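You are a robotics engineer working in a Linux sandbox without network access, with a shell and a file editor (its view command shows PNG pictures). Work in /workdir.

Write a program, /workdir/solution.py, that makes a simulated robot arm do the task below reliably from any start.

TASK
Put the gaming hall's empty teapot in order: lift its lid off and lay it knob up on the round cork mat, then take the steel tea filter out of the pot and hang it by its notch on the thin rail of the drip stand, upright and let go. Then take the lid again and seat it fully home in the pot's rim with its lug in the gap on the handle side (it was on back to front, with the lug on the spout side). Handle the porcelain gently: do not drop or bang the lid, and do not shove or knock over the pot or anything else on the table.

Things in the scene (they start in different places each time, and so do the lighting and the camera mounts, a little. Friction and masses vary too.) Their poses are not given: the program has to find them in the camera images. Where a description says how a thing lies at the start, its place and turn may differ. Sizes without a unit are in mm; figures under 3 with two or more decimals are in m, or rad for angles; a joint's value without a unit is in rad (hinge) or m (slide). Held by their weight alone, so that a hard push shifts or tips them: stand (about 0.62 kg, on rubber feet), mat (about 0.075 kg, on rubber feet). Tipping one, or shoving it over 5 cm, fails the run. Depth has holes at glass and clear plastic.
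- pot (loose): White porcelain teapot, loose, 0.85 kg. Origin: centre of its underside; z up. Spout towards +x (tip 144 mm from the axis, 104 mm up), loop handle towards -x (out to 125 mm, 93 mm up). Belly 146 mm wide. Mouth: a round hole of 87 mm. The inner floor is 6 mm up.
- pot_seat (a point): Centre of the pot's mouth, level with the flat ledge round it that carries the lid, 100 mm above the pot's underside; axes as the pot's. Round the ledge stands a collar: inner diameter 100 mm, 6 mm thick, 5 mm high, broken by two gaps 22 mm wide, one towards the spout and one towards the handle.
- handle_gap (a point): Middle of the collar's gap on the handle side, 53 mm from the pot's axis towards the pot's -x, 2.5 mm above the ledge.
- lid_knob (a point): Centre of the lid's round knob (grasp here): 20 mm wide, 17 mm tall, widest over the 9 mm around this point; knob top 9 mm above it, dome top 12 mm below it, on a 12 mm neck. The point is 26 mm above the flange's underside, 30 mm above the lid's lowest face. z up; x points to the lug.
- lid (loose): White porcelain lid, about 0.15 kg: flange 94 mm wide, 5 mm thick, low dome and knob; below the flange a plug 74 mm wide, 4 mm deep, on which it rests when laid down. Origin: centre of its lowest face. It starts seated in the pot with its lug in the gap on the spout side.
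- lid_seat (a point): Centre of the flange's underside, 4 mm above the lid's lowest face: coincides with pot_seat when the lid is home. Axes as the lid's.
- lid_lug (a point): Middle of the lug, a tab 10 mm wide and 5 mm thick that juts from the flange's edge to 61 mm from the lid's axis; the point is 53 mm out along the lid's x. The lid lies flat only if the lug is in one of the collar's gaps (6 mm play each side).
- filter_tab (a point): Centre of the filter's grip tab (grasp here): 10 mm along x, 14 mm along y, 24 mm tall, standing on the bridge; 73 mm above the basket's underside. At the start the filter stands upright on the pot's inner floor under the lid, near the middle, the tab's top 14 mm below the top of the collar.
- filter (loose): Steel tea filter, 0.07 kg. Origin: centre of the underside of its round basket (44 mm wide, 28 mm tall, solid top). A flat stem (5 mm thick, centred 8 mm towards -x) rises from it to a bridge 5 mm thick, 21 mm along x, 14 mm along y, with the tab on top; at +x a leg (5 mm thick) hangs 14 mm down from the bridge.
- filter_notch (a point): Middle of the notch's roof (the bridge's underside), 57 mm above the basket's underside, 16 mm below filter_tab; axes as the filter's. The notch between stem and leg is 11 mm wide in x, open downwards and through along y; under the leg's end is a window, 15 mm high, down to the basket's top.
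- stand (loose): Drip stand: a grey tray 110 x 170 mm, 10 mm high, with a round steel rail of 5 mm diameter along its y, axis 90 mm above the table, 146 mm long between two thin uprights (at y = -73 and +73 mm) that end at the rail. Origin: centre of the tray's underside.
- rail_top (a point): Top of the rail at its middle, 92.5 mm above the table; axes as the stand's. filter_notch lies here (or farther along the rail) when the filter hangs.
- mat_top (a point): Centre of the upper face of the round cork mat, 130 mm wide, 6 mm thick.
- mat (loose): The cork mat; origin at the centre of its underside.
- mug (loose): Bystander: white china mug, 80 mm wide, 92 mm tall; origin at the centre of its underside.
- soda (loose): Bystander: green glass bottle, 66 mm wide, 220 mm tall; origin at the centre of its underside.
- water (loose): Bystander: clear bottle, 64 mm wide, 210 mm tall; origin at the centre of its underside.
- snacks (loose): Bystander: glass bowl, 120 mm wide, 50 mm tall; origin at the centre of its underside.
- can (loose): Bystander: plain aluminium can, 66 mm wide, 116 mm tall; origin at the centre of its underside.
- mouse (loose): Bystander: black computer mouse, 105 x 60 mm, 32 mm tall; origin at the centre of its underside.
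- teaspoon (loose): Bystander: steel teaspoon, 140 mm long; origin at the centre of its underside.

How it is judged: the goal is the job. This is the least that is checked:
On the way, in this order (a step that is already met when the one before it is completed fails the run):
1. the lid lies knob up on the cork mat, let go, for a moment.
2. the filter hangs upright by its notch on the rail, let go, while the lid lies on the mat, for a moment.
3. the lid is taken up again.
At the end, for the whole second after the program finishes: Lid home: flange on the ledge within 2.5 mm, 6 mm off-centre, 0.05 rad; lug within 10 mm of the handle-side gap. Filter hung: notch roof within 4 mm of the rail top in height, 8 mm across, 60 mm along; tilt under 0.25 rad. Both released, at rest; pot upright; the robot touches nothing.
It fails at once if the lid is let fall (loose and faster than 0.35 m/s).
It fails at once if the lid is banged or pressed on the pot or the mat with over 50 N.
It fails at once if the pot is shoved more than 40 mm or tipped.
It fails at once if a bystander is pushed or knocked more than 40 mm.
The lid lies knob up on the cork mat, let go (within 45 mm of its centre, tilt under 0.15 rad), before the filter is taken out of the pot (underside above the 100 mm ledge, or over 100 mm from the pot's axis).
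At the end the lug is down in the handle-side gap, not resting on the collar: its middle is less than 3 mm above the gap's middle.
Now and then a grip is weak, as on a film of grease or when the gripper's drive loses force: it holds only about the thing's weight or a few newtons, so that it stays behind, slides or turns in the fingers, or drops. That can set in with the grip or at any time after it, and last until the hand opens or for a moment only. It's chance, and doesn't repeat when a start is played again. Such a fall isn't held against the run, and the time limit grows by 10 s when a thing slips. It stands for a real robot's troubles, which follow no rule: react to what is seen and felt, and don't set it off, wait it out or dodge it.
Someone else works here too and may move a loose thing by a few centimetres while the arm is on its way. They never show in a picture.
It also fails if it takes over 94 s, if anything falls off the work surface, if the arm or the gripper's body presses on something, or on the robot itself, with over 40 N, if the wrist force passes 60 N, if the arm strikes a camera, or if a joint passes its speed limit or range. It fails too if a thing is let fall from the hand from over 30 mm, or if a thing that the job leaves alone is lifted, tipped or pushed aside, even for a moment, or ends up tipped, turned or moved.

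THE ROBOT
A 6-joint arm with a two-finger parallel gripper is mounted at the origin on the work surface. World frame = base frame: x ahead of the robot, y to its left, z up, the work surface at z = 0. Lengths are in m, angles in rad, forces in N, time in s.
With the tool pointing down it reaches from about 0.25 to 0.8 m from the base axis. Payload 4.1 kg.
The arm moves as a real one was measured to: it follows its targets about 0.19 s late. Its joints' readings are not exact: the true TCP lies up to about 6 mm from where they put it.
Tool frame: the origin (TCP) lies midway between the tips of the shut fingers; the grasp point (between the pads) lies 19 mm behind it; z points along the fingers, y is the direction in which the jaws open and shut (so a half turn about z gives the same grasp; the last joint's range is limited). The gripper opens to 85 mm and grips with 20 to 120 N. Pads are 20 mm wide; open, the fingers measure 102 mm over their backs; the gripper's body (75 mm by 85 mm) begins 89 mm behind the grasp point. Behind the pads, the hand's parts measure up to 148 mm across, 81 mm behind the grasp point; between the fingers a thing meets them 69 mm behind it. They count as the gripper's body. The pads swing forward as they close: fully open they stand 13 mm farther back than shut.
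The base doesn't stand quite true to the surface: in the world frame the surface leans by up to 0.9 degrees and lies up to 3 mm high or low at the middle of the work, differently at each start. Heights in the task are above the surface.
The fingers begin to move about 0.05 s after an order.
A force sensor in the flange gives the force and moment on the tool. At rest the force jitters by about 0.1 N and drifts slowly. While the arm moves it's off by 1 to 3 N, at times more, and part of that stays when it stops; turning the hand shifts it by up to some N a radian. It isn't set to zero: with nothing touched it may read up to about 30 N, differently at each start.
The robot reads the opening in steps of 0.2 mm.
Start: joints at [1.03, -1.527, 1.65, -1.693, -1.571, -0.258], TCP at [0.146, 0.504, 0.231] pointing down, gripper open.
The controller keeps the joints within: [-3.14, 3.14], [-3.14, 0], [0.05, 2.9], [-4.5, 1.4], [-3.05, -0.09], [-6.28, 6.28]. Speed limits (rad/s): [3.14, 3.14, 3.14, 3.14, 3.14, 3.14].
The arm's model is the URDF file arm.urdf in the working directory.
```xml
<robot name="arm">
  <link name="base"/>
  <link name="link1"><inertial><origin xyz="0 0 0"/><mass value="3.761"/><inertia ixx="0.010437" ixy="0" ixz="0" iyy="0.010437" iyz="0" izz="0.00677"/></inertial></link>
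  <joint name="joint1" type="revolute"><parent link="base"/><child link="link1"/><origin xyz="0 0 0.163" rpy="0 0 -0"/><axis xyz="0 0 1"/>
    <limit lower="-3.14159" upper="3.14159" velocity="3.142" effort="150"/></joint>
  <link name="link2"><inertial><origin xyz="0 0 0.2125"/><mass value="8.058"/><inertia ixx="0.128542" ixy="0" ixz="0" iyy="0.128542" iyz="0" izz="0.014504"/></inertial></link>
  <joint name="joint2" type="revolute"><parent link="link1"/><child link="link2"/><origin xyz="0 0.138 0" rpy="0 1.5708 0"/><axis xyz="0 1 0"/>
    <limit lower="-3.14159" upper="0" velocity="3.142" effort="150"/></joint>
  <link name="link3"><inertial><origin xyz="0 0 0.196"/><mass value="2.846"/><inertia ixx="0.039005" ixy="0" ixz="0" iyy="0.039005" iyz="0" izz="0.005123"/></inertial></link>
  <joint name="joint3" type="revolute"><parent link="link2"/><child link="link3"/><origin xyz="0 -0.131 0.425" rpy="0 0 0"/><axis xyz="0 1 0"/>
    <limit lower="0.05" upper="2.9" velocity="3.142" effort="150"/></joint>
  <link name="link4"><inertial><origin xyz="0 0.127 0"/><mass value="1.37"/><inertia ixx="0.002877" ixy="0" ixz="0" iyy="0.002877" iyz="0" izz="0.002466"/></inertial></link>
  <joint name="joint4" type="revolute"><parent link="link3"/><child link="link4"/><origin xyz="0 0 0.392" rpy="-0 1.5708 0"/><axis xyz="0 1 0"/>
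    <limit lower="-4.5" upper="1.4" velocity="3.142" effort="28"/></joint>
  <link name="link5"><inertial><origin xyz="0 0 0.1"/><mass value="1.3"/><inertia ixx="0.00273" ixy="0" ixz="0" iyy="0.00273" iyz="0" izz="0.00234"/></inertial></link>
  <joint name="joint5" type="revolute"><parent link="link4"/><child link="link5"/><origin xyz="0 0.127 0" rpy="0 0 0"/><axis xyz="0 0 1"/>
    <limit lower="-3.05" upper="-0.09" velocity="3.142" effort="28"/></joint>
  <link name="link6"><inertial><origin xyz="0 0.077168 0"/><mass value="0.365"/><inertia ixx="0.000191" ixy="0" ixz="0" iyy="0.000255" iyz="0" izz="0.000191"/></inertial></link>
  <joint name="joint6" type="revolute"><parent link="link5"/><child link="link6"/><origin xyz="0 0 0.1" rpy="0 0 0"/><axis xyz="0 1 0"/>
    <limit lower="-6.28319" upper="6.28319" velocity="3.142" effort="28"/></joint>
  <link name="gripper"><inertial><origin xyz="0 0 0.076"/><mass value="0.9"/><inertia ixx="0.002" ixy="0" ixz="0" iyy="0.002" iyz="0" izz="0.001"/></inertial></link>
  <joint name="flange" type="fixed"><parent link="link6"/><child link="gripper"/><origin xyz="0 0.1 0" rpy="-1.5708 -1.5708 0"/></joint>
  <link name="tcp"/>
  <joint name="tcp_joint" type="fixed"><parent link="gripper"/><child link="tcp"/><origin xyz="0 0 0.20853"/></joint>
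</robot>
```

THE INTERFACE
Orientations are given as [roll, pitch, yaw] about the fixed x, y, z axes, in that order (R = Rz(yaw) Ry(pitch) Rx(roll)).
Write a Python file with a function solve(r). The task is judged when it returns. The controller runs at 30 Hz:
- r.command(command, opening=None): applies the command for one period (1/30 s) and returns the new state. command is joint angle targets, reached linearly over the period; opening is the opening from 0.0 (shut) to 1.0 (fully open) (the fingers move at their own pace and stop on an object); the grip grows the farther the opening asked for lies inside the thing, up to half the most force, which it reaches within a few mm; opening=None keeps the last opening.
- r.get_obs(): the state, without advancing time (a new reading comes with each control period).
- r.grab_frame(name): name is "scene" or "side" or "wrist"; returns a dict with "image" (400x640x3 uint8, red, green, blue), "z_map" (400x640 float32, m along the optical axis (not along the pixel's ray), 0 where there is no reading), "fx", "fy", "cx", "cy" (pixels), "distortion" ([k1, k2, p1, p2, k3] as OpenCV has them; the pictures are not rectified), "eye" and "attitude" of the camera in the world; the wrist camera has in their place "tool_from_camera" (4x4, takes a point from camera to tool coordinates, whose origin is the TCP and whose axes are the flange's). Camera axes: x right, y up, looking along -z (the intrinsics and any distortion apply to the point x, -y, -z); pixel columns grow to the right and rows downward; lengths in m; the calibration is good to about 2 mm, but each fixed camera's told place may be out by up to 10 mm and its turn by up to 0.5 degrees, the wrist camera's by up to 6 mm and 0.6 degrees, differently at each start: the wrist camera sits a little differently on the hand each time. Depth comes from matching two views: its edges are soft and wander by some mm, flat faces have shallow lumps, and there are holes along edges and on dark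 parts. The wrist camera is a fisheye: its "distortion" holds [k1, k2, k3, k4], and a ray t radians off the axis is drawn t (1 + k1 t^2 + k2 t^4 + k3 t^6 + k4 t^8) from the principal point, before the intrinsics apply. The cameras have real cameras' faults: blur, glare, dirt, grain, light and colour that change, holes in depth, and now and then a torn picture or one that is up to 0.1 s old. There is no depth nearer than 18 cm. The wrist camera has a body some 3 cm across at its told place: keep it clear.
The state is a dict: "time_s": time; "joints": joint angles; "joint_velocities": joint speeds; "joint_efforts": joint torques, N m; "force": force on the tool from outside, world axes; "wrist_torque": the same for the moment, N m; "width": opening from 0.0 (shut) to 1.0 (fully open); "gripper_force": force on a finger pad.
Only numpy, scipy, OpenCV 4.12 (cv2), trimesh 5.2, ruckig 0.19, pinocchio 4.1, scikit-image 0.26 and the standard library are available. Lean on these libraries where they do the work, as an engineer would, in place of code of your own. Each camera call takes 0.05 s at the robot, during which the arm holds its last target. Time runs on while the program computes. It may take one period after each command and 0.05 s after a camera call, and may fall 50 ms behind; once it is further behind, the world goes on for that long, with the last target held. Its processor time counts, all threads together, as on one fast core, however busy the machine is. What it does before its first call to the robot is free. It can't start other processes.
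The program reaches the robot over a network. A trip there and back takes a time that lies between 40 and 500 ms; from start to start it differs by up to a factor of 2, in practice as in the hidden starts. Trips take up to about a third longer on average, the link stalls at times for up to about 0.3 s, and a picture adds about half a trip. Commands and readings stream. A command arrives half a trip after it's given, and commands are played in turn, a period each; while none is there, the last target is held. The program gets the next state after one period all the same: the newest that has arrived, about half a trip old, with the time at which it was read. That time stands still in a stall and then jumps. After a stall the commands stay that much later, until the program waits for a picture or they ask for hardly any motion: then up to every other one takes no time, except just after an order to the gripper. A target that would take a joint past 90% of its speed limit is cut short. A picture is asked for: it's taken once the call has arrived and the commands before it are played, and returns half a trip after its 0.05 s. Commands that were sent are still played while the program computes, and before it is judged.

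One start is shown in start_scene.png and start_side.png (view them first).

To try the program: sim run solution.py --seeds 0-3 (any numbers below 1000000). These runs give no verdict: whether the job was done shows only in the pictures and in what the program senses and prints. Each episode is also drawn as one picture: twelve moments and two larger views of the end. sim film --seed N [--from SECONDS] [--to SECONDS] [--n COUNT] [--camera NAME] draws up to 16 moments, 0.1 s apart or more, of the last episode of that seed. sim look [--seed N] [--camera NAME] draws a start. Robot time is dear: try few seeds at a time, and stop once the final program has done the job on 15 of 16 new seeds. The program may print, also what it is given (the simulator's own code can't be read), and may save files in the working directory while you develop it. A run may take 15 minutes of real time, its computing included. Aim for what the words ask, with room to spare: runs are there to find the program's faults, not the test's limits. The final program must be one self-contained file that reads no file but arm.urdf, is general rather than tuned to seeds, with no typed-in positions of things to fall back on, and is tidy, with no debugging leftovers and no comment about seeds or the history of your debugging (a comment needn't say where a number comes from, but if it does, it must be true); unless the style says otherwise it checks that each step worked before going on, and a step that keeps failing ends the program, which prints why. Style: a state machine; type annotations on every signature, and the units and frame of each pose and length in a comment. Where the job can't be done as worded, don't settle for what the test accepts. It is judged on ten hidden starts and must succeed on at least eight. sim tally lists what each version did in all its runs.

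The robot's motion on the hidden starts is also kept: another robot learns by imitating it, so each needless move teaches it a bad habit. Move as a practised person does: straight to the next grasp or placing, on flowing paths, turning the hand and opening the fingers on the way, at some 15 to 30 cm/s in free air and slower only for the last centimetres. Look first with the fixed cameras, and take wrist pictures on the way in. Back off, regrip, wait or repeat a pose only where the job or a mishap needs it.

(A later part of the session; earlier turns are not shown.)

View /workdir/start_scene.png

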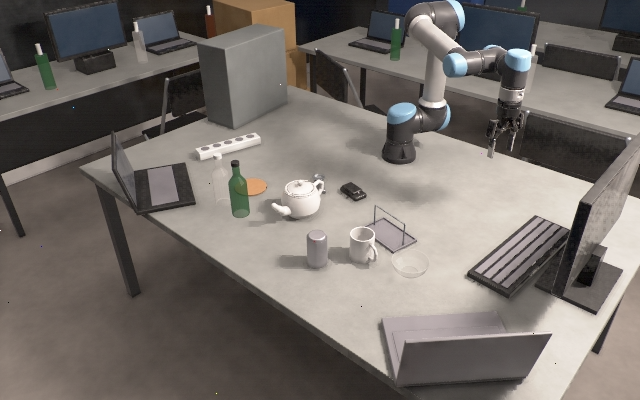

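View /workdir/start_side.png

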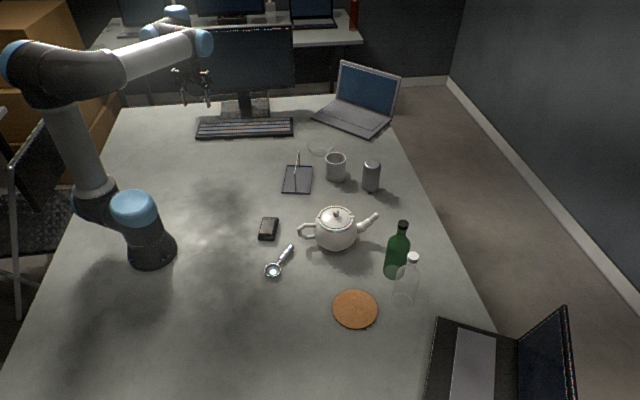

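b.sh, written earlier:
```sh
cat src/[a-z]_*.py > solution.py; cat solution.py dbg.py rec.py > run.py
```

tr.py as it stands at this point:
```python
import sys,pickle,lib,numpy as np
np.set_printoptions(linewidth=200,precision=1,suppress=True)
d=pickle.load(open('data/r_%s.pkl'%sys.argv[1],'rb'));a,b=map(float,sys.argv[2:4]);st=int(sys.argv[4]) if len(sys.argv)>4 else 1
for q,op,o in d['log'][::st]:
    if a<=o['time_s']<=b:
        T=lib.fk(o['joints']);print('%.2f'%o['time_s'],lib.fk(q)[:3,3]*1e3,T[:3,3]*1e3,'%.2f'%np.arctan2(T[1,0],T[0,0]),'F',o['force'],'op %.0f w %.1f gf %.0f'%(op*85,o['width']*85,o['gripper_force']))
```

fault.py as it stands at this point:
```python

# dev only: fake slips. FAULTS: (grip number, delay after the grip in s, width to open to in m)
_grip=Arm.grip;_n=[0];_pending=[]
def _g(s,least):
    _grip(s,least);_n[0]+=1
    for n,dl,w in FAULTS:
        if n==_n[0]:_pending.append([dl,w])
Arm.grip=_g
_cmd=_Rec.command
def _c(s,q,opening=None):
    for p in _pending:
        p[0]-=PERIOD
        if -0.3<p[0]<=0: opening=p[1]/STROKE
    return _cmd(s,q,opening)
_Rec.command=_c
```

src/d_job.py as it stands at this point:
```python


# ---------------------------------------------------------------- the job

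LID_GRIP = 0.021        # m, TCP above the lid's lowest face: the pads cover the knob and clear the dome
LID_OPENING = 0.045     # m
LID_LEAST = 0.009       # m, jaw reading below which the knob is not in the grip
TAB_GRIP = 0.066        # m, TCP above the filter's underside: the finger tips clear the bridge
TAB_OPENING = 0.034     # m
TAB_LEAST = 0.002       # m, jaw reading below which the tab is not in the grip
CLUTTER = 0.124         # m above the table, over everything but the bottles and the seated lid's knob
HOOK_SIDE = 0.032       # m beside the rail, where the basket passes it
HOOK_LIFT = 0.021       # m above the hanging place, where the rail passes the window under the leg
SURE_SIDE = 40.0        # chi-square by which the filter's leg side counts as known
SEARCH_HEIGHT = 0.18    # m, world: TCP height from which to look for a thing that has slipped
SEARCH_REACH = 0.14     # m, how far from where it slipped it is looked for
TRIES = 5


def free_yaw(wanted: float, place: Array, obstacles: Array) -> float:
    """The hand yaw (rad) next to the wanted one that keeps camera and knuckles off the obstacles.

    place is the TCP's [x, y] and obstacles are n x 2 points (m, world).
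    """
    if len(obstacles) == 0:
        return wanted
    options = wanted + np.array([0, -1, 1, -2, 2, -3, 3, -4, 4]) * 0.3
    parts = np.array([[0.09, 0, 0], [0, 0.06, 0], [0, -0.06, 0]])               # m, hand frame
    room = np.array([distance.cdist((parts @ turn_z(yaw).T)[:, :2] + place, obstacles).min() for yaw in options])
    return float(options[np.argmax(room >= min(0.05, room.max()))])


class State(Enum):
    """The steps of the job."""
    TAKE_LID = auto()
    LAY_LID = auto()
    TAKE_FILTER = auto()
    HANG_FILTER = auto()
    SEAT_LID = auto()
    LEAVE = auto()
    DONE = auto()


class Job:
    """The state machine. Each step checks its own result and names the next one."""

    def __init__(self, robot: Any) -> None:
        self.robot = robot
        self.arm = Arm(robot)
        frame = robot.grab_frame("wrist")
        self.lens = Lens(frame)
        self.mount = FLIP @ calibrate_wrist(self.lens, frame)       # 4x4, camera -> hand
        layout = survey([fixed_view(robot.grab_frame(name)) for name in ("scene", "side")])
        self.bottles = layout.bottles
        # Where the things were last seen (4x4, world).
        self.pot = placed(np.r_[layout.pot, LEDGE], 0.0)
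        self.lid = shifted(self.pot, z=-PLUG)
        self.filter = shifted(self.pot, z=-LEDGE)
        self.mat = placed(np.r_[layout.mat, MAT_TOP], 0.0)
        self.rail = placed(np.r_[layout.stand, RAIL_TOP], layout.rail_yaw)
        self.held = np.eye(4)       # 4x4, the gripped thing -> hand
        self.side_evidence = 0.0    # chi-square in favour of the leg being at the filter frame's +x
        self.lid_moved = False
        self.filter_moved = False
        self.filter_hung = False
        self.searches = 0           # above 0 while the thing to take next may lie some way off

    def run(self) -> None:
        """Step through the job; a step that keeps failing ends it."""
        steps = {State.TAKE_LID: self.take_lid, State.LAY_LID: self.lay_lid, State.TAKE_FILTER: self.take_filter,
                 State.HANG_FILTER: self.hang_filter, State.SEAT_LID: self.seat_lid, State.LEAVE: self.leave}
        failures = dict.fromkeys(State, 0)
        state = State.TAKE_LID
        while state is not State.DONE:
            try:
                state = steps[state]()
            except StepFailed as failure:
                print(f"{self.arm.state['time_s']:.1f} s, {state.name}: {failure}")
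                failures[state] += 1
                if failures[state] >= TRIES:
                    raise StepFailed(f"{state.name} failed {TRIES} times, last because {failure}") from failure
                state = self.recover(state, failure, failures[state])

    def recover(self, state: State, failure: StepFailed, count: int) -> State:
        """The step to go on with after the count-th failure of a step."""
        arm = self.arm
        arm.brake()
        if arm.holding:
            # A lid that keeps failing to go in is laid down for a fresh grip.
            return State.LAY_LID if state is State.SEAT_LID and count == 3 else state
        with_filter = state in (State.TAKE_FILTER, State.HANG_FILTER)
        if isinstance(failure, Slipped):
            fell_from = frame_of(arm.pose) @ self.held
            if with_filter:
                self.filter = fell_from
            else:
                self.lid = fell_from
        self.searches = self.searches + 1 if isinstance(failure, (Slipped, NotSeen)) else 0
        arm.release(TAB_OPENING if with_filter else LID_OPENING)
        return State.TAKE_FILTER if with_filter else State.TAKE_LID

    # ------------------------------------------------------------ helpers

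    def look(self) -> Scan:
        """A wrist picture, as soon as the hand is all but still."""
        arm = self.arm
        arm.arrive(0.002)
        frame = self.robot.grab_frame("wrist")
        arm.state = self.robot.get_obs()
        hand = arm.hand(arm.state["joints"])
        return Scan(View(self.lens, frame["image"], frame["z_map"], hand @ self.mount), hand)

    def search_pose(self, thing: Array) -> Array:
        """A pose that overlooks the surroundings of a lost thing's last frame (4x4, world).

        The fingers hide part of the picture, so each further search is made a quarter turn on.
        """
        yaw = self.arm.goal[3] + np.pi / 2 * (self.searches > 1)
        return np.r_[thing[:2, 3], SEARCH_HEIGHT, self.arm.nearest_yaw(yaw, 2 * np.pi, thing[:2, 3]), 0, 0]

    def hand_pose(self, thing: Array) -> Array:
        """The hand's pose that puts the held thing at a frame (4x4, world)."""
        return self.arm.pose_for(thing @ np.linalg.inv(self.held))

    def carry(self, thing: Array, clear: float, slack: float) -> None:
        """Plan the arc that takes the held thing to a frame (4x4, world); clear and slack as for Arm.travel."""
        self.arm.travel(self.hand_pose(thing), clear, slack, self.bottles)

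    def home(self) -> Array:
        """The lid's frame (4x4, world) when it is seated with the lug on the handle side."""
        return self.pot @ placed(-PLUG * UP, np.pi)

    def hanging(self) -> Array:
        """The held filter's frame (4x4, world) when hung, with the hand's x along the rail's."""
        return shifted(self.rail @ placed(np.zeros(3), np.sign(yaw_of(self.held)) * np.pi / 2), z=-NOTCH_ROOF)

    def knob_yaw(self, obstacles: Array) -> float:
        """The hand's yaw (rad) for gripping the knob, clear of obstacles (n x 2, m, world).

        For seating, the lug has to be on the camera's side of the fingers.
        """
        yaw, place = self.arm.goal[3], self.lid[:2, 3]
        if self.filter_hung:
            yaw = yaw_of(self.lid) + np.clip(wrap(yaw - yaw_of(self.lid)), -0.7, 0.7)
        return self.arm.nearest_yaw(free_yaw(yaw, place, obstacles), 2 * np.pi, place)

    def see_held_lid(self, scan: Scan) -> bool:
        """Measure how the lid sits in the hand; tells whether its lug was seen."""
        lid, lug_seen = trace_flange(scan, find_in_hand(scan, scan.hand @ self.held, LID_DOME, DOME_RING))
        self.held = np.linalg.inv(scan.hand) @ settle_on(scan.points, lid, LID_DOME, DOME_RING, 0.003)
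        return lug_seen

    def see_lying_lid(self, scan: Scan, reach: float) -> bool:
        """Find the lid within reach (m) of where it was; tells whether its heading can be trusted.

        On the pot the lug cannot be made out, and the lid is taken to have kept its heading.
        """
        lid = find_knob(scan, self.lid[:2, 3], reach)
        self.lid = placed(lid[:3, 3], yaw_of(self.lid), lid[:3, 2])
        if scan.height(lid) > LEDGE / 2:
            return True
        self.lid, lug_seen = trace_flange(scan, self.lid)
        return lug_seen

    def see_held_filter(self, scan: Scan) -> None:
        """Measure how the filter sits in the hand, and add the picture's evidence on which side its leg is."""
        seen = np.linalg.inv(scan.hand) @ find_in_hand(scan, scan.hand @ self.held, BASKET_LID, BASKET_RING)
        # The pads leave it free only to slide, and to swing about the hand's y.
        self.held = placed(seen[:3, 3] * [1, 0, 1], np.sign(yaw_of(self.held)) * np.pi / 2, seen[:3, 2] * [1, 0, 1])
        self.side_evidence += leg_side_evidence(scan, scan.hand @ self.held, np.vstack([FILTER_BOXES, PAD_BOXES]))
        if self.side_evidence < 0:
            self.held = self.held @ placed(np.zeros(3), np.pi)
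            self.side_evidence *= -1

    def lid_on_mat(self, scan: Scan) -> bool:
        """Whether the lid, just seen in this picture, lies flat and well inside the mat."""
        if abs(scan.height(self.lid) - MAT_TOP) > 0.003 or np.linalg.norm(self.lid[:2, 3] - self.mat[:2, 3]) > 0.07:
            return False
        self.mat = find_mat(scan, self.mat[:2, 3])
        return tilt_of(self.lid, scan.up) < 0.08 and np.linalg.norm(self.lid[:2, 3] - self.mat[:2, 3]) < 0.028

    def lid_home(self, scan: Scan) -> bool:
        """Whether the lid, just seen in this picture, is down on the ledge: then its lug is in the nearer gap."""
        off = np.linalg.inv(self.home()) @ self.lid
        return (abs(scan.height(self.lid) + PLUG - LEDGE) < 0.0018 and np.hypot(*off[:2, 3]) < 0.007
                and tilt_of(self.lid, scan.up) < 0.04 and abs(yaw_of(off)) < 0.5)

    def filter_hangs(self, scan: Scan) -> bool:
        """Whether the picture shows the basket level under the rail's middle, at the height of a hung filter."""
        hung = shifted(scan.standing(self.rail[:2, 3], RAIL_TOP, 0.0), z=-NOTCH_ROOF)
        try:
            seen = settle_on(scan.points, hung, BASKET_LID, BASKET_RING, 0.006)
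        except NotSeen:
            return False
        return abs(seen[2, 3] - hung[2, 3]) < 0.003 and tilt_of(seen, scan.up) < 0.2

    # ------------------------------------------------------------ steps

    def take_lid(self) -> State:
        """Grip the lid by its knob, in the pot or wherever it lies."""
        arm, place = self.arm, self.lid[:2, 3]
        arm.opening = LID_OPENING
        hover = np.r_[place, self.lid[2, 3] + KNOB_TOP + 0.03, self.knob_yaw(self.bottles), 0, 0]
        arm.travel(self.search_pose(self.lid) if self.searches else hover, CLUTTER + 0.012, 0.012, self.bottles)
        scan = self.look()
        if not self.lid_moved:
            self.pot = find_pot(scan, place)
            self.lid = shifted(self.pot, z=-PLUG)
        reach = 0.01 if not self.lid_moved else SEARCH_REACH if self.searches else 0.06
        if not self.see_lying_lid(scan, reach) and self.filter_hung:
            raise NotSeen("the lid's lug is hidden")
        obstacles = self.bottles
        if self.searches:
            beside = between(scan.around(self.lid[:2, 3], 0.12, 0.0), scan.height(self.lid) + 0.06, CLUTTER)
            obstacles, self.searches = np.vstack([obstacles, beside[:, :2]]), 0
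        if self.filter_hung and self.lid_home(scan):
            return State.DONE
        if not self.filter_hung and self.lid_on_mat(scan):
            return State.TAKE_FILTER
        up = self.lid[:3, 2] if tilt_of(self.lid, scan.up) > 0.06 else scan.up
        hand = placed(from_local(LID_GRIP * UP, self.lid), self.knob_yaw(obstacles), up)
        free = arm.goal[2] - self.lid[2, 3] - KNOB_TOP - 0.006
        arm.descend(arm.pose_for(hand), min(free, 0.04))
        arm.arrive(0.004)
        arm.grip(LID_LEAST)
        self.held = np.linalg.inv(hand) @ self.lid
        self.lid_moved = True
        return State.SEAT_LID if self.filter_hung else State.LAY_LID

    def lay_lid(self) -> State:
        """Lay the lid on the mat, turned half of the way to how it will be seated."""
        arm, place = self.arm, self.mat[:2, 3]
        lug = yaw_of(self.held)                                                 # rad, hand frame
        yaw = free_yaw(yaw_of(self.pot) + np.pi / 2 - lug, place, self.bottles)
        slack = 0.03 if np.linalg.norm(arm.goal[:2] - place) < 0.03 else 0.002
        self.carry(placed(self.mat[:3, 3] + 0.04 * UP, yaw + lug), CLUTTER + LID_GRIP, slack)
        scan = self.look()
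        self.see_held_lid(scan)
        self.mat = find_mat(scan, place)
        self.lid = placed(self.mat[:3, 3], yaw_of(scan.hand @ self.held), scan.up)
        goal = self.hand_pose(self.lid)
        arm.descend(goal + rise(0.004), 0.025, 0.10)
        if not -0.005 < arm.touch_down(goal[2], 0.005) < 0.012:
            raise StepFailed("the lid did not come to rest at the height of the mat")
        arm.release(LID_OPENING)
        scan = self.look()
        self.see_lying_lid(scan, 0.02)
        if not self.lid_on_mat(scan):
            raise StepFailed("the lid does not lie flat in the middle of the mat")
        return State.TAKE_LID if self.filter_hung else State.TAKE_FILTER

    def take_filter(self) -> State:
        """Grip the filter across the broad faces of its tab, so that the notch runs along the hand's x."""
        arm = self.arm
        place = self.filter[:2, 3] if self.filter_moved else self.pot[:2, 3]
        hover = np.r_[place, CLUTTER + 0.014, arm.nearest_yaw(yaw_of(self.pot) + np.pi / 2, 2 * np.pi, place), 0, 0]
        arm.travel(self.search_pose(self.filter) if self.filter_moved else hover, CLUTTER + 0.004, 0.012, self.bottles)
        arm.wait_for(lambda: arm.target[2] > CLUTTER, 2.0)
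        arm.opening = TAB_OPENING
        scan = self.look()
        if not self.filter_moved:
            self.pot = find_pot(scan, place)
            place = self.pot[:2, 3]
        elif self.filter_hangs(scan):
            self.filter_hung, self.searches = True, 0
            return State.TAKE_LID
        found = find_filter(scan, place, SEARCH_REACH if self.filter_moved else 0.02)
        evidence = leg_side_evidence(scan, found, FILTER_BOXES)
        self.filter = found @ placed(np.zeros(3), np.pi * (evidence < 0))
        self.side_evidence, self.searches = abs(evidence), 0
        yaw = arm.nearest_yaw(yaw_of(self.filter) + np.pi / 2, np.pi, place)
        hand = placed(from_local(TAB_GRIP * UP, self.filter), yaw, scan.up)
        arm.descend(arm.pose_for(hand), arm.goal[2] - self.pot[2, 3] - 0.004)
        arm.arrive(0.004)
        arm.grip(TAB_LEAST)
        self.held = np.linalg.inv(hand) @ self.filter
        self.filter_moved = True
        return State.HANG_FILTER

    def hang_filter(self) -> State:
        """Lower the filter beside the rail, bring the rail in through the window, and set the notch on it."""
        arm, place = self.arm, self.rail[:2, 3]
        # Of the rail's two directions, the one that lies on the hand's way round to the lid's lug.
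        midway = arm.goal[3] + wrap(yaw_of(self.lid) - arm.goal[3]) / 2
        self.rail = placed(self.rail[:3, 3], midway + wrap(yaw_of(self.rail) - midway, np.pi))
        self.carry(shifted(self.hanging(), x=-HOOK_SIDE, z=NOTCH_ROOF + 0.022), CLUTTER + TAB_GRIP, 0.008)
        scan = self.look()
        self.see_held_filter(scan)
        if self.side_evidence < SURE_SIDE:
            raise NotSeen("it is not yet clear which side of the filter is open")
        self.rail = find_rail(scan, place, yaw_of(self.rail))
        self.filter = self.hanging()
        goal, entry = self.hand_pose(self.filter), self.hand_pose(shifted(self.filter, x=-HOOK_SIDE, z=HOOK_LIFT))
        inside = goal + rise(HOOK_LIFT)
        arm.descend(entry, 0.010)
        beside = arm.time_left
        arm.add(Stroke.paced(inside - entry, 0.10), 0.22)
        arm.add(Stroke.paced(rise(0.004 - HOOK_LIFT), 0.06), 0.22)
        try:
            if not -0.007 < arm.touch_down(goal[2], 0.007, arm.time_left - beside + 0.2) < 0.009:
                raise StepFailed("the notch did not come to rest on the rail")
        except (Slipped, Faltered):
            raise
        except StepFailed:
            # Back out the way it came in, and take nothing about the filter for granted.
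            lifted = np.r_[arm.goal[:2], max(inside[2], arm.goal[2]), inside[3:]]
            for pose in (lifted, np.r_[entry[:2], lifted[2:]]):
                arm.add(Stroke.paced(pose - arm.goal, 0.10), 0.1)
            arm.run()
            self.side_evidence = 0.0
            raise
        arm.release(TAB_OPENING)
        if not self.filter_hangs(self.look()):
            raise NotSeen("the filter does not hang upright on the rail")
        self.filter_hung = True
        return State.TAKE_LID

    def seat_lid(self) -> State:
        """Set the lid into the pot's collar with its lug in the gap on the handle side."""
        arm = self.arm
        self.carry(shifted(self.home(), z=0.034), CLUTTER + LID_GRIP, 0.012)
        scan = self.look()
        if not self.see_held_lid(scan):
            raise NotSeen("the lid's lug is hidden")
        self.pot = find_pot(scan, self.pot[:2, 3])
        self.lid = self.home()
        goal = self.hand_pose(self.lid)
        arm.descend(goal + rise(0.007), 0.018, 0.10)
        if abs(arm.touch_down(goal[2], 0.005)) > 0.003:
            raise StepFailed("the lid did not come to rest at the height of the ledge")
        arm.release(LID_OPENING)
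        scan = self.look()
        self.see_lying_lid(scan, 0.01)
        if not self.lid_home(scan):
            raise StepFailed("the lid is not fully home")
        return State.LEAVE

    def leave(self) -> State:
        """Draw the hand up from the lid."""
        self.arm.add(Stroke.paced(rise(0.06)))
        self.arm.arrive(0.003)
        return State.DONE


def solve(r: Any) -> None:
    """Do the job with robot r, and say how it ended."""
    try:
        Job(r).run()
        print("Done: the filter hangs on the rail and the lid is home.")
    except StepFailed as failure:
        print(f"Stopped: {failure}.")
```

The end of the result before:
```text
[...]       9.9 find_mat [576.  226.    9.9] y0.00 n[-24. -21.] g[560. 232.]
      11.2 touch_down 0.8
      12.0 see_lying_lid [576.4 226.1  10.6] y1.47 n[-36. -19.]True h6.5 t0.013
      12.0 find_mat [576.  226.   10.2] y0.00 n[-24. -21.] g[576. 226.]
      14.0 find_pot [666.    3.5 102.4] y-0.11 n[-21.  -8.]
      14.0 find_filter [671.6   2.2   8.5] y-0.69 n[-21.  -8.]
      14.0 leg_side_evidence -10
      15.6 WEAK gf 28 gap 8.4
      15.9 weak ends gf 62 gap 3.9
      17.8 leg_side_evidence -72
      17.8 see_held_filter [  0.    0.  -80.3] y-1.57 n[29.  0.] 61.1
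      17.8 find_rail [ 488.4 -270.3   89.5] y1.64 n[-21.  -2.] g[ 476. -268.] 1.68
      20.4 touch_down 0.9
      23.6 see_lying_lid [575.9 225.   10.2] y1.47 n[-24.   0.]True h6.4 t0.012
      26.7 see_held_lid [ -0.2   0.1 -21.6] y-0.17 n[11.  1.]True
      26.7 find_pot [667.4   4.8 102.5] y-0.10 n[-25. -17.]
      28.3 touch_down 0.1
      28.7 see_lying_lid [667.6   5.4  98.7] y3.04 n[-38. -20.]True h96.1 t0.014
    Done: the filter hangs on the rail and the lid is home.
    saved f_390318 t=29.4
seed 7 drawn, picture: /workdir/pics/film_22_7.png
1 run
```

```bash
cd /workdir; (cat run.py; echo "PREFIX='f';FAULTS=[(2,0.0,.02),(3,1.55,.02)]"; cat fault.py) > runf.py; sim run runf.py --seeds 8;  (cat run.py; echo "PREFIX='f';FAULTS=[(1,1.4,.03)]"; cat fault.py) > runf.py; sim run runf.py --seeds 9
```

```text
seed 8: ran (29.29 s, 0.13 s of it while the program computed)
  peaks (forces smoothed over 0.04 s; joint_speed as a share of its limit): {'wrist_N': 13.05, 'joint_speed': 0.57}; upsets: ['mat was moved 16 mm at 6.4 s']
  printed:
      4.1 find_pot [564.5 -40.8 101.8] y0.08 n[-12.   4.]
      4.1 see_lying_lid [565.6 -41.2  97.6] y0.08 n[-7. 12.]True h95.8 t0.009
      7.4 see_held_lid [  0.4  -0.3 -21.5] y-1.23 n[19. -2.]True
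      7.4 find_mat [474.  208.    7.5] y0.00 n[-9. -9.] g[464. 180.]
      8.9 touch_down 0.1
      9.4 see_lying_lid [475.2 207.6   7.8] y1.63 n[-24.  -9.]True h6.4 t0.016
      9.4 find_mat [474.  208.    7.3] y0.00 n[ -9. -10.] g[474. 208.]
      11.7 find_pot [564.1 -40.1 101.7] y0.08 n[-13.   2.]
      11.7 find_filter [560.7 -41.9   7.6] y-0.49 n[-13.   2.]
      11.7 leg_side_evidence 81
      13.3 WEAK gf 0 gap 10.3
    13.6 s, HANG_FILTER: it slipped from the fingers
      13.6 weak ends gf 0 gap 1.0
      14.5 find_filter [561.3 -43.4   7.7] y-0.49 n[-9.  5.]
      14.5 leg_side_evidence 44
      17.8 WEAK gf 0 gap 15.2
    18.2 s, HANG_FILTER: it slipped from the fingers
      18.2 weak ends gf 0 gap 1.7
    19.7 s, TAKE_FILTER: no upright filter is in the wrist picture
    21.3 s, TAKE_FILTER: no upright filter is in the wrist picture
    22.9 s, TAKE_FILTER: no upright filter is in the wrist picture
    26.4 s, TAKE_FILTER: no upright filter is in the wrist picture
    28.0 s, TAKE_FILTER: no upright filter is in the wrist picture
    Stopped: TAKE_FILTER failed 5 times, last because no upright filter is in the wrist picture.
    saved f_435216 t=28.0
seed 8 drawn, picture: /workdir/pics/film_23_8.png
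1 run
seed 9: ran (31.27 s, 0.23 s of it while the program computed)
  peaks (forces smoothed over 0.04 s; joint_speed as a share of its limit): {'wrist_N': 9.1, 'joint_speed': 0.64}; upsets: ['mat was moved 22 mm at 8.5 s']
  printed:
      3.3 find_pot [529.8  48.7 101.3] y0.52 n[-5. -2.]
      3.3 see_lying_lid [530.   50.   97.3] y0.52 n[-1. 12.]True h96.0 t0.015
      4.6 WEAK gf 18 gap 17.9
    4.8 s, LAY_LID: it slipped from the fingers
      4.8 weak ends gf 0 gap 3.0
      5.9 see_lying_lid [530.4  49.9  97.5] y0.53 n[ 0. -2.]True h96.0 t0.004
      9.6 see_held_lid [ -0.9  -0.1 -21.7] y-0.90 n[14.  1.]True
      9.6 find_mat [ 454.  -260.     9.1] y0.00 n[4. 7.] g[ 464. -240.]
      10.9 touch_down 0.7
      11.3 see_lying_lid [ 454.4 -260.2   10. ] y2.12 n[-8. 14.]True h6.5 t0.015
      11.3 find_mat [ 454.  -260.     9.5] y0.00 n[5. 7.] g[ 454. -260.]
      13.5 find_pot [529.4  49.4 101.2] y0.51 n[-0. -3.]
      13.5 find_filter [525.2  44.9   7. ] y-0.59 n[-0. -3.]
      13.5 leg_side_evidence 95
      17.6 leg_side_evidence 31
      17.6 see_held_filter [ -0.    0.  -65.5] y-1.57 n[33. -0.] 125.1
      17.6 find_rail [428.6 360.   93.3] y1.84 n[  1. -10.] g[436. 364.] 1.78
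      20.1 touch_down 0.8
      23.7 see_lying_lid [ 454.8 -260.8    9.8] y2.13 n[ 3. 15.]True h6.4 t0.012
      27.2 see_held_lid [  0.2   0.1 -21.3] y0.29 n[14.  2.]True
      27.2 find_pot [529.5  49.3 101.3] y0.51 n[5. 2.]
      28.8 touch_down -0.1
      29.2 see_lying_lid [529.8  49.6  97.4] y-2.63 n[-9. -2.]True h96.1 t0.014
    Done: the filter hangs on the rail and the lid is home.
    saved f_438746 t=29.9
seed 9 drawn, picture: /workdir/pics/film_24_9.png
1 run
```

```bash
cd /workdir; cat > v9.py <<'E'
exec(open('load.py').read())
d,V=load('data/f_435216.pkl');ims=[]
for v in V[-5:-1]: ims+=[bright(v),lib.cm(zimg(v)[...,2],-.01,.1)];print(v.hand)
grid(ims,2)
E
python v9.py
```

View /workdir/m.png

```text
[ 0.35920908 -0.29902094  0.18000461  1.46784367]
[ 0.35918853 -0.29902904  0.17999848  3.03794767]
[ 0.35918719 -0.29903198  0.17999848 -1.67435363]
[ 0.35919416 -0.29903258  0.18000423 -0.10305233]
```

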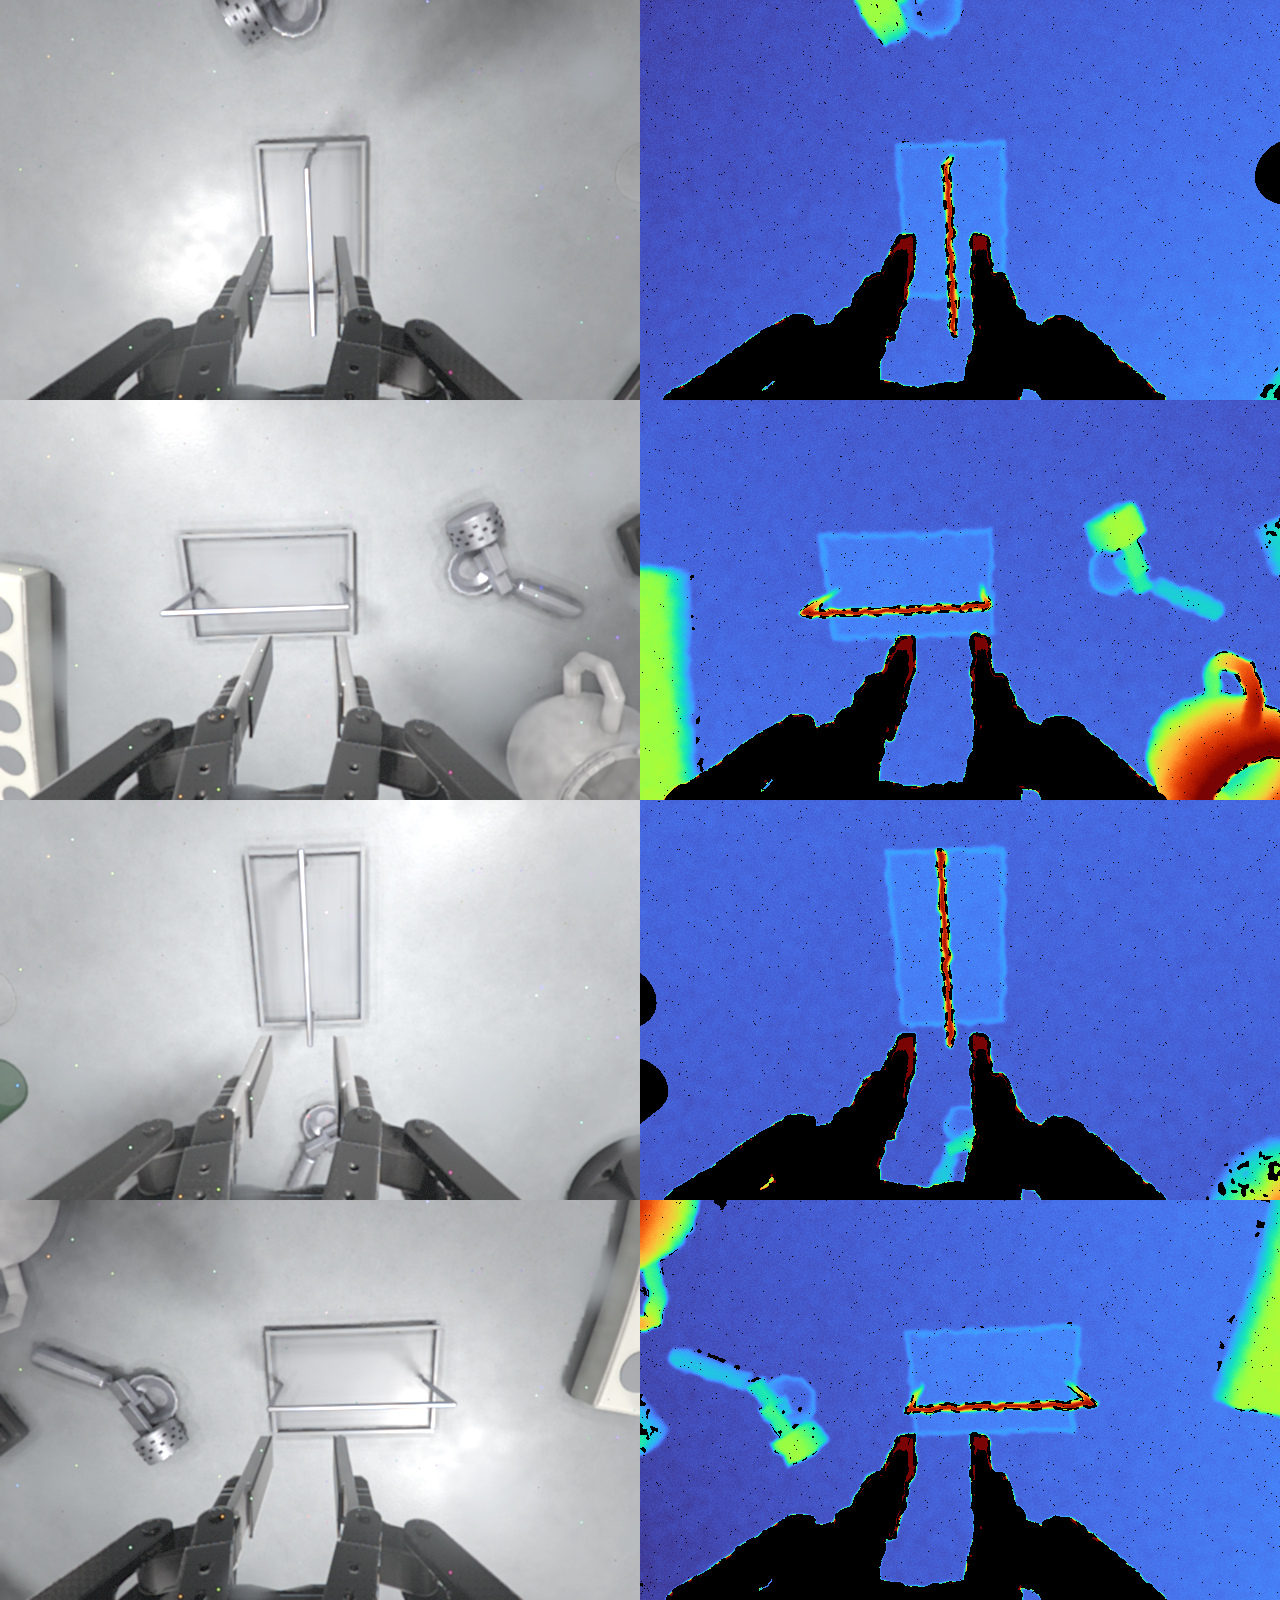

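```bash
cd /workdir; sed -i "s#'data/r_%s.pkl'#'data/%s.pkl'#" tr.py; python tr.py f_438746 4.3 5.4; python tr.py r_397310 15.6 16.1;  python tr.py r_440348 27.4 27.9
```

```text
4.32 [530.   50.3 118.3] [530.   50.3 118.3] 1.29 F [-4.6 -2.6 -7.2] op 0 w 21.6 gf 0
4.35 [530.   50.3 118.3] [530.1  50.3 118.4] 1.29 F [-6.1 -2.6  3.5] op 0 w 17.0 gf 29
4.39 [530.   50.3 118.3] [530.2  50.2 118.7] 1.29 F [-5.3 -2.7 -2.3] op 0 w 14.8 gf 61
4.42 [530.   50.3 118.6] [530.2  50.2 118.7] 1.29 F [-5.2 -2.6 -2. ] op 0 w 14.8 gf 61
4.45 [530.   50.3 119.9] [530.2  50.2 118.7] 1.29 F [-5.1 -2.6 -1.9] op 0 w 14.8 gf 61
4.49 [530.   50.3 122.7] [530.2  50.2 118.7] 1.29 F [-4.8 -2.6 -2.2] op 0 w 14.8 gf 61
4.52 [530.   50.3 126.9] [530.2  50.2 118.7] 1.29 F [-4.9 -2.4 -2.8] op 0 w 14.8 gf 61
4.56 [530.   50.3 132.2] [530.1  50.3 118.8] 1.29 F [-4.4 -2.6 -7.2] op 0 w 14.8 gf 60
4.59 [530.   50.3 138.1] [529.9  50.3 119. ] 1.29 F [-5.  -2.5 -9. ] op 0 w 14.8 gf 60
4.62 [529.9  49.9 144.3] [529.8  50.3 119.6] 1.29 F [-4.6 -2.9 -9.2] op 0 w 17.9 gf 18
4.66 [529.6  48.8 149.9] [529.7  50.3 121.6] 1.29 F [-5.  -3.1 -8.6] op 0 w 18.7 gf 9
4.68 [529.2  46.8 154.6] [529.7  50.3 123.5] 1.29 F [-4.4 -3.7 -8.4] op 0 w 18.7 gf 9
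4.72 [528.5  43.8 158. ] [529.7  50.3 126.7] 1.29 F [-3.5 -3.8 -8.6] op 0 w 18.7 gf 8
4.75 [527.6  39.7 160. ] [529.8  50.2 130.7] 1.29 F [-4.4 -3.2 -8.2] op 0 w 18.7 gf 6
4.78 [526.4  34.5 160.5] [529.8  49.8 135.1] 1.29 F [-5.7 -2.4 -6.9] op 0 w 18.7 gf 1
4.82 [525.   28.2 160. ] [529.8  49.1 139.8] 1.29 F [-3.9 -2.5 -7.1] op 0 w 11.1 gf 0
4.85 [523.3  20.9 158.9] [529.7  47.9 144.3] 1.30 F [-4.3 -2.3 -6.9] op 0 w 3.0 gf 0
4.88 [521.6  13.2 157.7] [529.3  46.  148.3] 1.31 F [-4.2 -1.8 -5. ] op 45 w 0.2 gf 0
4.92 [520.8  10.  157.9] [528.8  43.4 151.5] 1.33 F [-4.4 -1.1 -5.2] op 45 w 0.0 gf 0
4.95 [520.7   9.4 157.9] [528.   39.8 154. ] 1.35 F [-4.6 -1.8 -5.7] op 45 w 0.0 gf 0
4.98 [521.   10.8 157.8] [527.1  35.4 155.5] 1.37 F [-4.  -2.6 -5.9] op 45 w 2.5 gf 0
5.02 [521.5  13.1 157.7] [525.9  30.4 156.4] 1.40 F [-4.3 -2.9 -6.9] op 45 w 7.1 gf 0
5.06 [521.9  14.8 157.6] [524.5  24.5 157. ] 1.43 F [-4.7 -3.2 -7. ] op 45 w 13.3 gf 0
5.09 [522.   15.1 157.6] [523.6  20.6 157.3] 1.45 F [-3.9 -3.8 -6.2] op 45 w 18.4 gf 0
5.12 [522.   15.1 157.6] [522.9  18.  157.5] 1.46 F [-4.8 -3.9 -7.1] op 45 w 23.4 gf 0
5.15 [522.   15.1 157.6] [522.6  16.7 157.6] 1.47 F [-5.4 -3.8 -6.6] op 45 w 27.0 gf 0
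5.18 [522.   15.1 157.6] [522.3  15.8 157.6] 1.47 F [-5.1 -2.6 -6.8] op 45 w 32.0 gf 0
5.22 [522.   15.1 157.6] [522.2  15.3 157.6] 1.47 F [-4.5 -2.4 -6.6] op 45 w 36.9 gf 0
5.25 [522.   15.3 157.7] [522.1  15.2 157.6] 1.48 F [-4.5 -2.2 -6.4] op 45 w 42.0 gf 0
5.28 [522.3  16.4 158.5] [522.1  15.1 157.6] 1.48 F [-5.1 -2.  -6.7] op 45 w 44.7 gf 0
5.32 [522.8  18.6 160. ] [522.   15.1 157.6] 1.48 F [-4.6 -2.4 -6.5] op 45 w 45.0 gf 0
5.36 [523.6  21.9 162.3] [522.   15.1 157.6] 1.48 F [-4.5 -2.4 -6.8] op 45 w 45.0 gf 0
5.39 [524.6  26.2 165.2] [522.   15.3 157.7] 1.48 F [-4.2 -2.5 -7.1] op 45 w 45.0 gf 0
15.60 [ 398.7 -177.1  116. ] [ 383.7 -175.4  115.8] 1.46 F [  1.5 -10.1  -3.6] op 0 w 5.7 gf 63
15.63 [ 401.7 -177.4  116. ] [ 384.2 -175.4  115.4] 1.46 F [  1.1 -10.8  -3.4] op 0 w 7.9 gf 36
15.66 [ 404.6 -177.7  116. ] [ 384.7 -175.5  115.3] 1.46 F [  1.5 -11.1  -3.1] op 0 w 9.1 gf 12
15.70 [ 407.3 -178.   116.1] [ 385.9 -175.6  115.3] 1.46 F [  0.9 -11.5  -3.5] op 0 w 9.1 gf 12
15.73 [ 409.8 -178.3  116.1] [ 387.2 -175.8  115.4] 1.46 F [  1.  -10.8  -3.2] op 0 w 9.1 gf 12
15.77 [ 412.  -178.5  116.1] [ 388.9 -176.   115.5] 1.46 F [  0.9 -10.9  -2.7] op 0 w 8.9 gf 16
15.80 [ 413.7 -178.7  116.1] [ 390.8 -176.2  115.7] 1.46 F [  1.5 -10.7  -3.5] op 0 w 8.6 gf 19
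15.83 [ 415.  -178.9  116.1] [ 393.  -176.5  115.7] 1.46 F [  1.5 -10.8  -2.5] op 0 w 8.6 gf 20
15.87 [ 415.9 -179.   116.1] [ 395.4 -176.8  115.8] 1.46 F [  1.4 -11.2  -2.4] op 0 w 8.6 gf 20
15.90 [ 416.4 -179.   116.1] [ 397.9 -177.   115.9] 1.46 F [  0.2 -11.4  -3.3] op 0 w 8.6 gf 20
15.93 [ 416.5 -179.   115.9] [ 400.5 -177.3  116. ] 1.46 F [  0.4 -10.8  -2.8] op 0 w 8.6 gf 20
15.97 [ 416.4 -179.   115.4] [ 403.  -177.6  116. ] 1.46 F [  1.3 -11.5  -2.8] op 0 w 8.6 gf 20
16.00 [ 416.1 -179.   114.7] [ 405.5 -177.9  116. ] 1.46 F [  1.3 -11.7  -2.6] op 0 w 8.6 gf 20
16.03 [ 415.8 -178.9  113.6] [ 407.7 -178.1  116.1] 1.46 F [  1.6 -10.3  -3. ] op 0 w 8.6 gf 20
16.07 [ 415.6 -178.9  112.4] [ 409.6 -178.3  116.1] 1.46 F [  1.3 -10.9  -2.8] op 0 w 8.6 gf 20
16.10 [ 415.4 -178.9  110.9] [ 411.3 -178.5  116.1] 1.46 F [  1.6 -10.9  -2.1] op 0 w 8.6 gf 20
27.41 [528.9 429.1  31.6] [529.1 429.2  32. ] 0.46 F [-10.5   2.7   0.2] op 0 w 14.8 gf 61
27.44 [528.9 429.1  31.7] [529.1 429.2  32. ] 0.46 F [-11.4   2.3   2. ] op 0 w 14.8 gf 61
27.48 [528.9 429.1  32.5] [529.1 429.2  32. ] 0.46 F [-11.2   2.3   2. ] op 0 w 14.8 gf 61
27.52 [528.9 429.1  34.2] [529.1 429.2  32. ] 0.46 F [-11.5   2.3   2. ] op 0 w 14.8 gf 61
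27.54 [528.9 429.1  36.9] [529.1 429.2  32. ] 0.46 F [-11.    2.5   1.5] op 0 w 14.8 gf 61
27.57 [528.9 429.1  40.7] [529.1 429.2  32.1] 0.46 F [-9.8  3.  -1.2] op 0 w 14.8 gf 61
27.61 [528.9 429.1  45.7] [529.  429.1  32.2] 0.46 F [-11.2   2.6  -4.2] op 0 w 14.8 gf 60
27.64 [528.9 429.1  51.8] [528.8 429.   32.5] 0.46 F [-11.1   2.2  -4.5] op 0 w 17.9 gf 20
27.68 [528.9 429.1  58.9] [528.7 428.9  33.5] 0.46 F [-10.9   2.3  -4.8] op 0 w 17.9 gf 17
27.72 [528.9 429.1  67. ] [528.6 428.9  35.8] 0.46 F [-10.3   1.6  -6. ] op 0 w 16.2 gf 36
27.75 [528.9 429.1  75.8] [528.6 428.9  38.6] 0.46 F [-11.2   1.8  -5.6] op 0 w 14.0 gf 65
27.77 [528.9 429.1  85.1] [528.6 428.9  41.2] 0.46 F [-11.5   1.8  -6.5] op 0 w 14.0 gf 65
27.81 [528.9 429.1  94.6] [528.6 428.9  45.6] 0.46 F [-11.2   2.2  -5.6] op 0 w 14.0 gf 65
27.85 [528.9 429.1 104.2] [528.7 428.9  52.4] 0.46 F [-10.5   1.2  -5.4] op 0 w 14.0 gf 65
27.88 [528.9 429.1 113.6] [528.8 429.   58.9] 0.46 F [-11.2   2.6  -5.3] op 0 w 14.0 gf 65
```

```bash
cd /workdir; sed -i 's/-0.3<p\[0\]<=0/-0.13<p[0]<=0/' fault.py; sed -i 's/^SEARCH_REACH = 0.14 /SEARCH_REACH = 0.18 /' src/d_job.py; sh b.sh;  (cat run.py; echo "PREFIX='f';FAULTS=[(1,1.3,.04),(4,1.2,.04)]"; cat fault.py) > runf.py; sim run runf.py --seeds 10,11 | grep -v "find_mat\|leg_side"; (cat run.py; echo "PREFIX='f';FAULTS=[(2,1.5,.03)]"; cat fault.py) > runf.py; sim run runf.py --seeds 4| grep -v "find_mat\|leg_side"
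```

```text
seed 10: ran (40.48 s, 0.11 s of it while the program computed)
  peaks (forces smoothed over 0.04 s; joint_speed as a share of its limit): {'wrist_N': 13.88, 'joint_speed': 0.64}
  printed:
      4.0 find_pot [668.6  -6.7 102.3] y-0.45 n[ 3. -9.]
      4.0 see_lying_lid [668.6  -7.1  98. ] y-0.45 n[11. -5.]True h95.8 t0.009
      6.6 WEAK gf 15 gap 18.4
    6.9 s, LAY_LID: it slipped from the fingers
      6.9 weak ends gf 0 gap 6.4
      8.7 see_lying_lid [544.2 246.6   4.5] y0.46 n[-3. -3.]True h-0.2 t0.008
      13.1 see_held_lid [ -0.7   0.2 -21.9] y-2.17 n[ 9. -1.]True
      14.5 touch_down 0.3
      15.0 see_lying_lid [400.2 394.2  12.6] y1.10 n[ -8. -15.]False h6.4 t0.011
      17.8 find_pot [668.1  -7.  102.2] y-0.45 n[ 3. -9.]
      17.8 find_filter [669.5  -0.8   8.1] y-0.79 n[ 3. -9.]
      21.2 see_held_filter [ -0.    0.  -65.9] y-1.57 n[15. -0.] 192.6
      21.2 find_rail [ 572.9 -185.6   94.4] y1.97 n[ 2. -1.] g[ 576. -164.] 1.99
      23.8 touch_down 0.2
      27.6 see_lying_lid [399.5 393.7  12.7] y1.09 n[13. -8.]True h6.4 t0.008
      30.1 WEAK gf 3 gap 19.4
    30.4 s, SEAT_LID: it slipped from the fingers
      30.4 weak ends gf 0 gap 5.2
      31.8 see_lying_lid [498.1 253.    4.8] y1.65 n[-10.  -3.]True h0.0 t0.013
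      36.1 see_held_lid [  0.8   0.1 -22. ] y-0.70 n[ 5. -1.]True
      36.1 find_pot [669.4  -7.  102.3] y-0.45 n[-3. -3.]
      37.9 touch_down -0.5
      38.4 see_lying_lid [669.9  -6.8  97.9] y2.69 n[-12.  -2.]True h95.7 t0.009
    Done: the filter hangs on the rail and the lid is home.
    saved f_443396 t=39.1
seed 11: ran (37.54 s, 0.22 s of it while the program computed)
  peaks (forces smoothed over 0.04 s; joint_speed as a share of its limit): {'wrist_N': 19.82, 'joint_speed': 0.65}
  printed:
      3.7 find_pot [520.8 -96.4  97.7] y-0.99 n[-26.  10.]
      3.7 see_lying_lid [521.2 -95.4  93.9] y-0.99 n[-32.  24.]True h96.2 t0.015
      6.2 WEAK gf 9 gap 19.4
    6.5 s, LAY_LID: it slipped from the fingers
      6.5 weak ends gf 0 gap 5.2
      7.7 see_lying_lid [455.  179.7  -4. ] y-0.20 n[-24.   5.]True h0.1 t0.012
      12.1 see_held_lid [  0.4  -0.1 -21.9] y-2.72 n[6. 4.]False
      13.5 touch_down 0.6
      13.9 see_lying_lid [390.1 375.4   1.3] y0.59 n[-20. -13.]True h6.4 t0.006
      16.7 find_pot [519.4 -96.   97.8] y-0.99 n[-21.  14.]
      16.7 find_filter [ 525.3 -101.8    4. ] y-0.89 n[-21.  14.]
      19.9 see_held_filter [  0.   -0.  -65.7] y-1.57 n[33. -0.] 95.1
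      19.9 find_rail [ 413.9 -248.3   90.3] y1.83 n[-25.  11.] g[ 412. -248.] 1.78
      22.4 touch_down 0.6
      26.1 see_lying_lid [389.4 373.9   0.8] y0.58 n[-12.  18.]True h6.4 t0.021
      27.8 WEAK gf 14 gap 17.9
    27.8 s, SEAT_LID: it slipped from the fingers
      27.8 weak ends gf 0 gap 8.9
      28.9 see_lying_lid [390.9 370.    1.6] y0.47 n[-23.   5.]True h6.5 t0.005
      33.6 see_held_lid [  0.2   0.5 -22. ] y-0.70 n[15. 11.]True
      33.6 find_pot [521.5 -94.7  97.9] y-0.99 n[-22.  -3.]
      35.1 touch_down 0.2
      35.5 see_lying_lid [522.4 -94.1  94. ] y2.15 n[-38.   2.]True h96.1 t0.017
    Done: the filter hangs on the rail and the lid is home.
    saved f_418892 t=36.2
seed 10 drawn, picture: /workdir/pics/film_26_10.png
seed 11 drawn, picture: /workdir/pics/film_26_11.png
2 run
seed 4: ran (36.68 s, 0.27 s of it while the program computed)
  peaks (forces smoothed over 0.04 s; joint_speed as a share of its limit): {'wrist_N': 8.89, 'joint_speed': 0.6}
  printed:
      3.1 find_pot [572.4 113.9 104.4] y-0.38 n[-0.  1.]
      3.1 see_lying_lid [572.3 113.6 100.2] y-0.38 n[-0. 10.]True h95.8 t0.009
      4.5 WEAK gf 9 gap 18.9
    4.9 s, LAY_LID: it slipped from the fingers
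      4.9 weak ends gf 0 gap 3.0
      6.6 see_lying_lid [572.4 113.6 100.3] y-0.37 n[0. 8.]True h95.8 t0.006
      9.5 WEAK gf 3 gap 19.4
    9.8 s, LAY_LID: it slipped from the fingers
      9.8 weak ends gf 0 gap 6.6
      11.2 see_lying_lid [498.8 418.9  11.2] y1.17 n[-4.  0.]True h6.3 t0.006
      13.2 WEAK gf 15 gap 18.2
      13.3 weak ends gf 65 gap 14.0
      14.7 see_held_lid [  1.9   0.2 -24.2] y-2.14 n[ 8. -2.]True
      16.0 touch_down 0.4
      16.4 see_lying_lid [526.7 424.   10.7] y1.18 n[-15.  -7.]False h6.4 t0.013
      18.7 find_pot [571.9 114.1 104.4] y-0.39 n[0. 1.]
      18.7 find_filter [576.6 112.1  10.5] y2.65 n[0. 1.]
      22.7 see_held_filter [ -0.    0.  -66.1] y-1.57 n[33. -0.] 67.7
      22.7 find_rail [ 456.9 -321.4   99. ] y1.45 n[ 0. 13.] g[ 440. -336.] 1.47
      25.2 touch_down 0.3
      29.3 see_lying_lid [524.7 422.8  10.2] y1.18 n[4. 5.]True h6.3 t0.008
      32.6 see_held_lid [  0.1   0.3 -21.4] y-0.29 n[14. -5.]True
      32.6 find_pot [574.  114.2 104.5] y-0.37 n[-6.  0.]
      34.2 touch_down -0.5
      34.6 see_lying_lid [574.8 113.8 100.1] y2.77 n[-21.   2.]True h95.8 t0.015
    Done: the filter hangs on the rail and the lid is home.
    saved f_440348 t=35.3
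seed 4 drawn, picture: /workdir/pics/film_27_4.png
1 run
```

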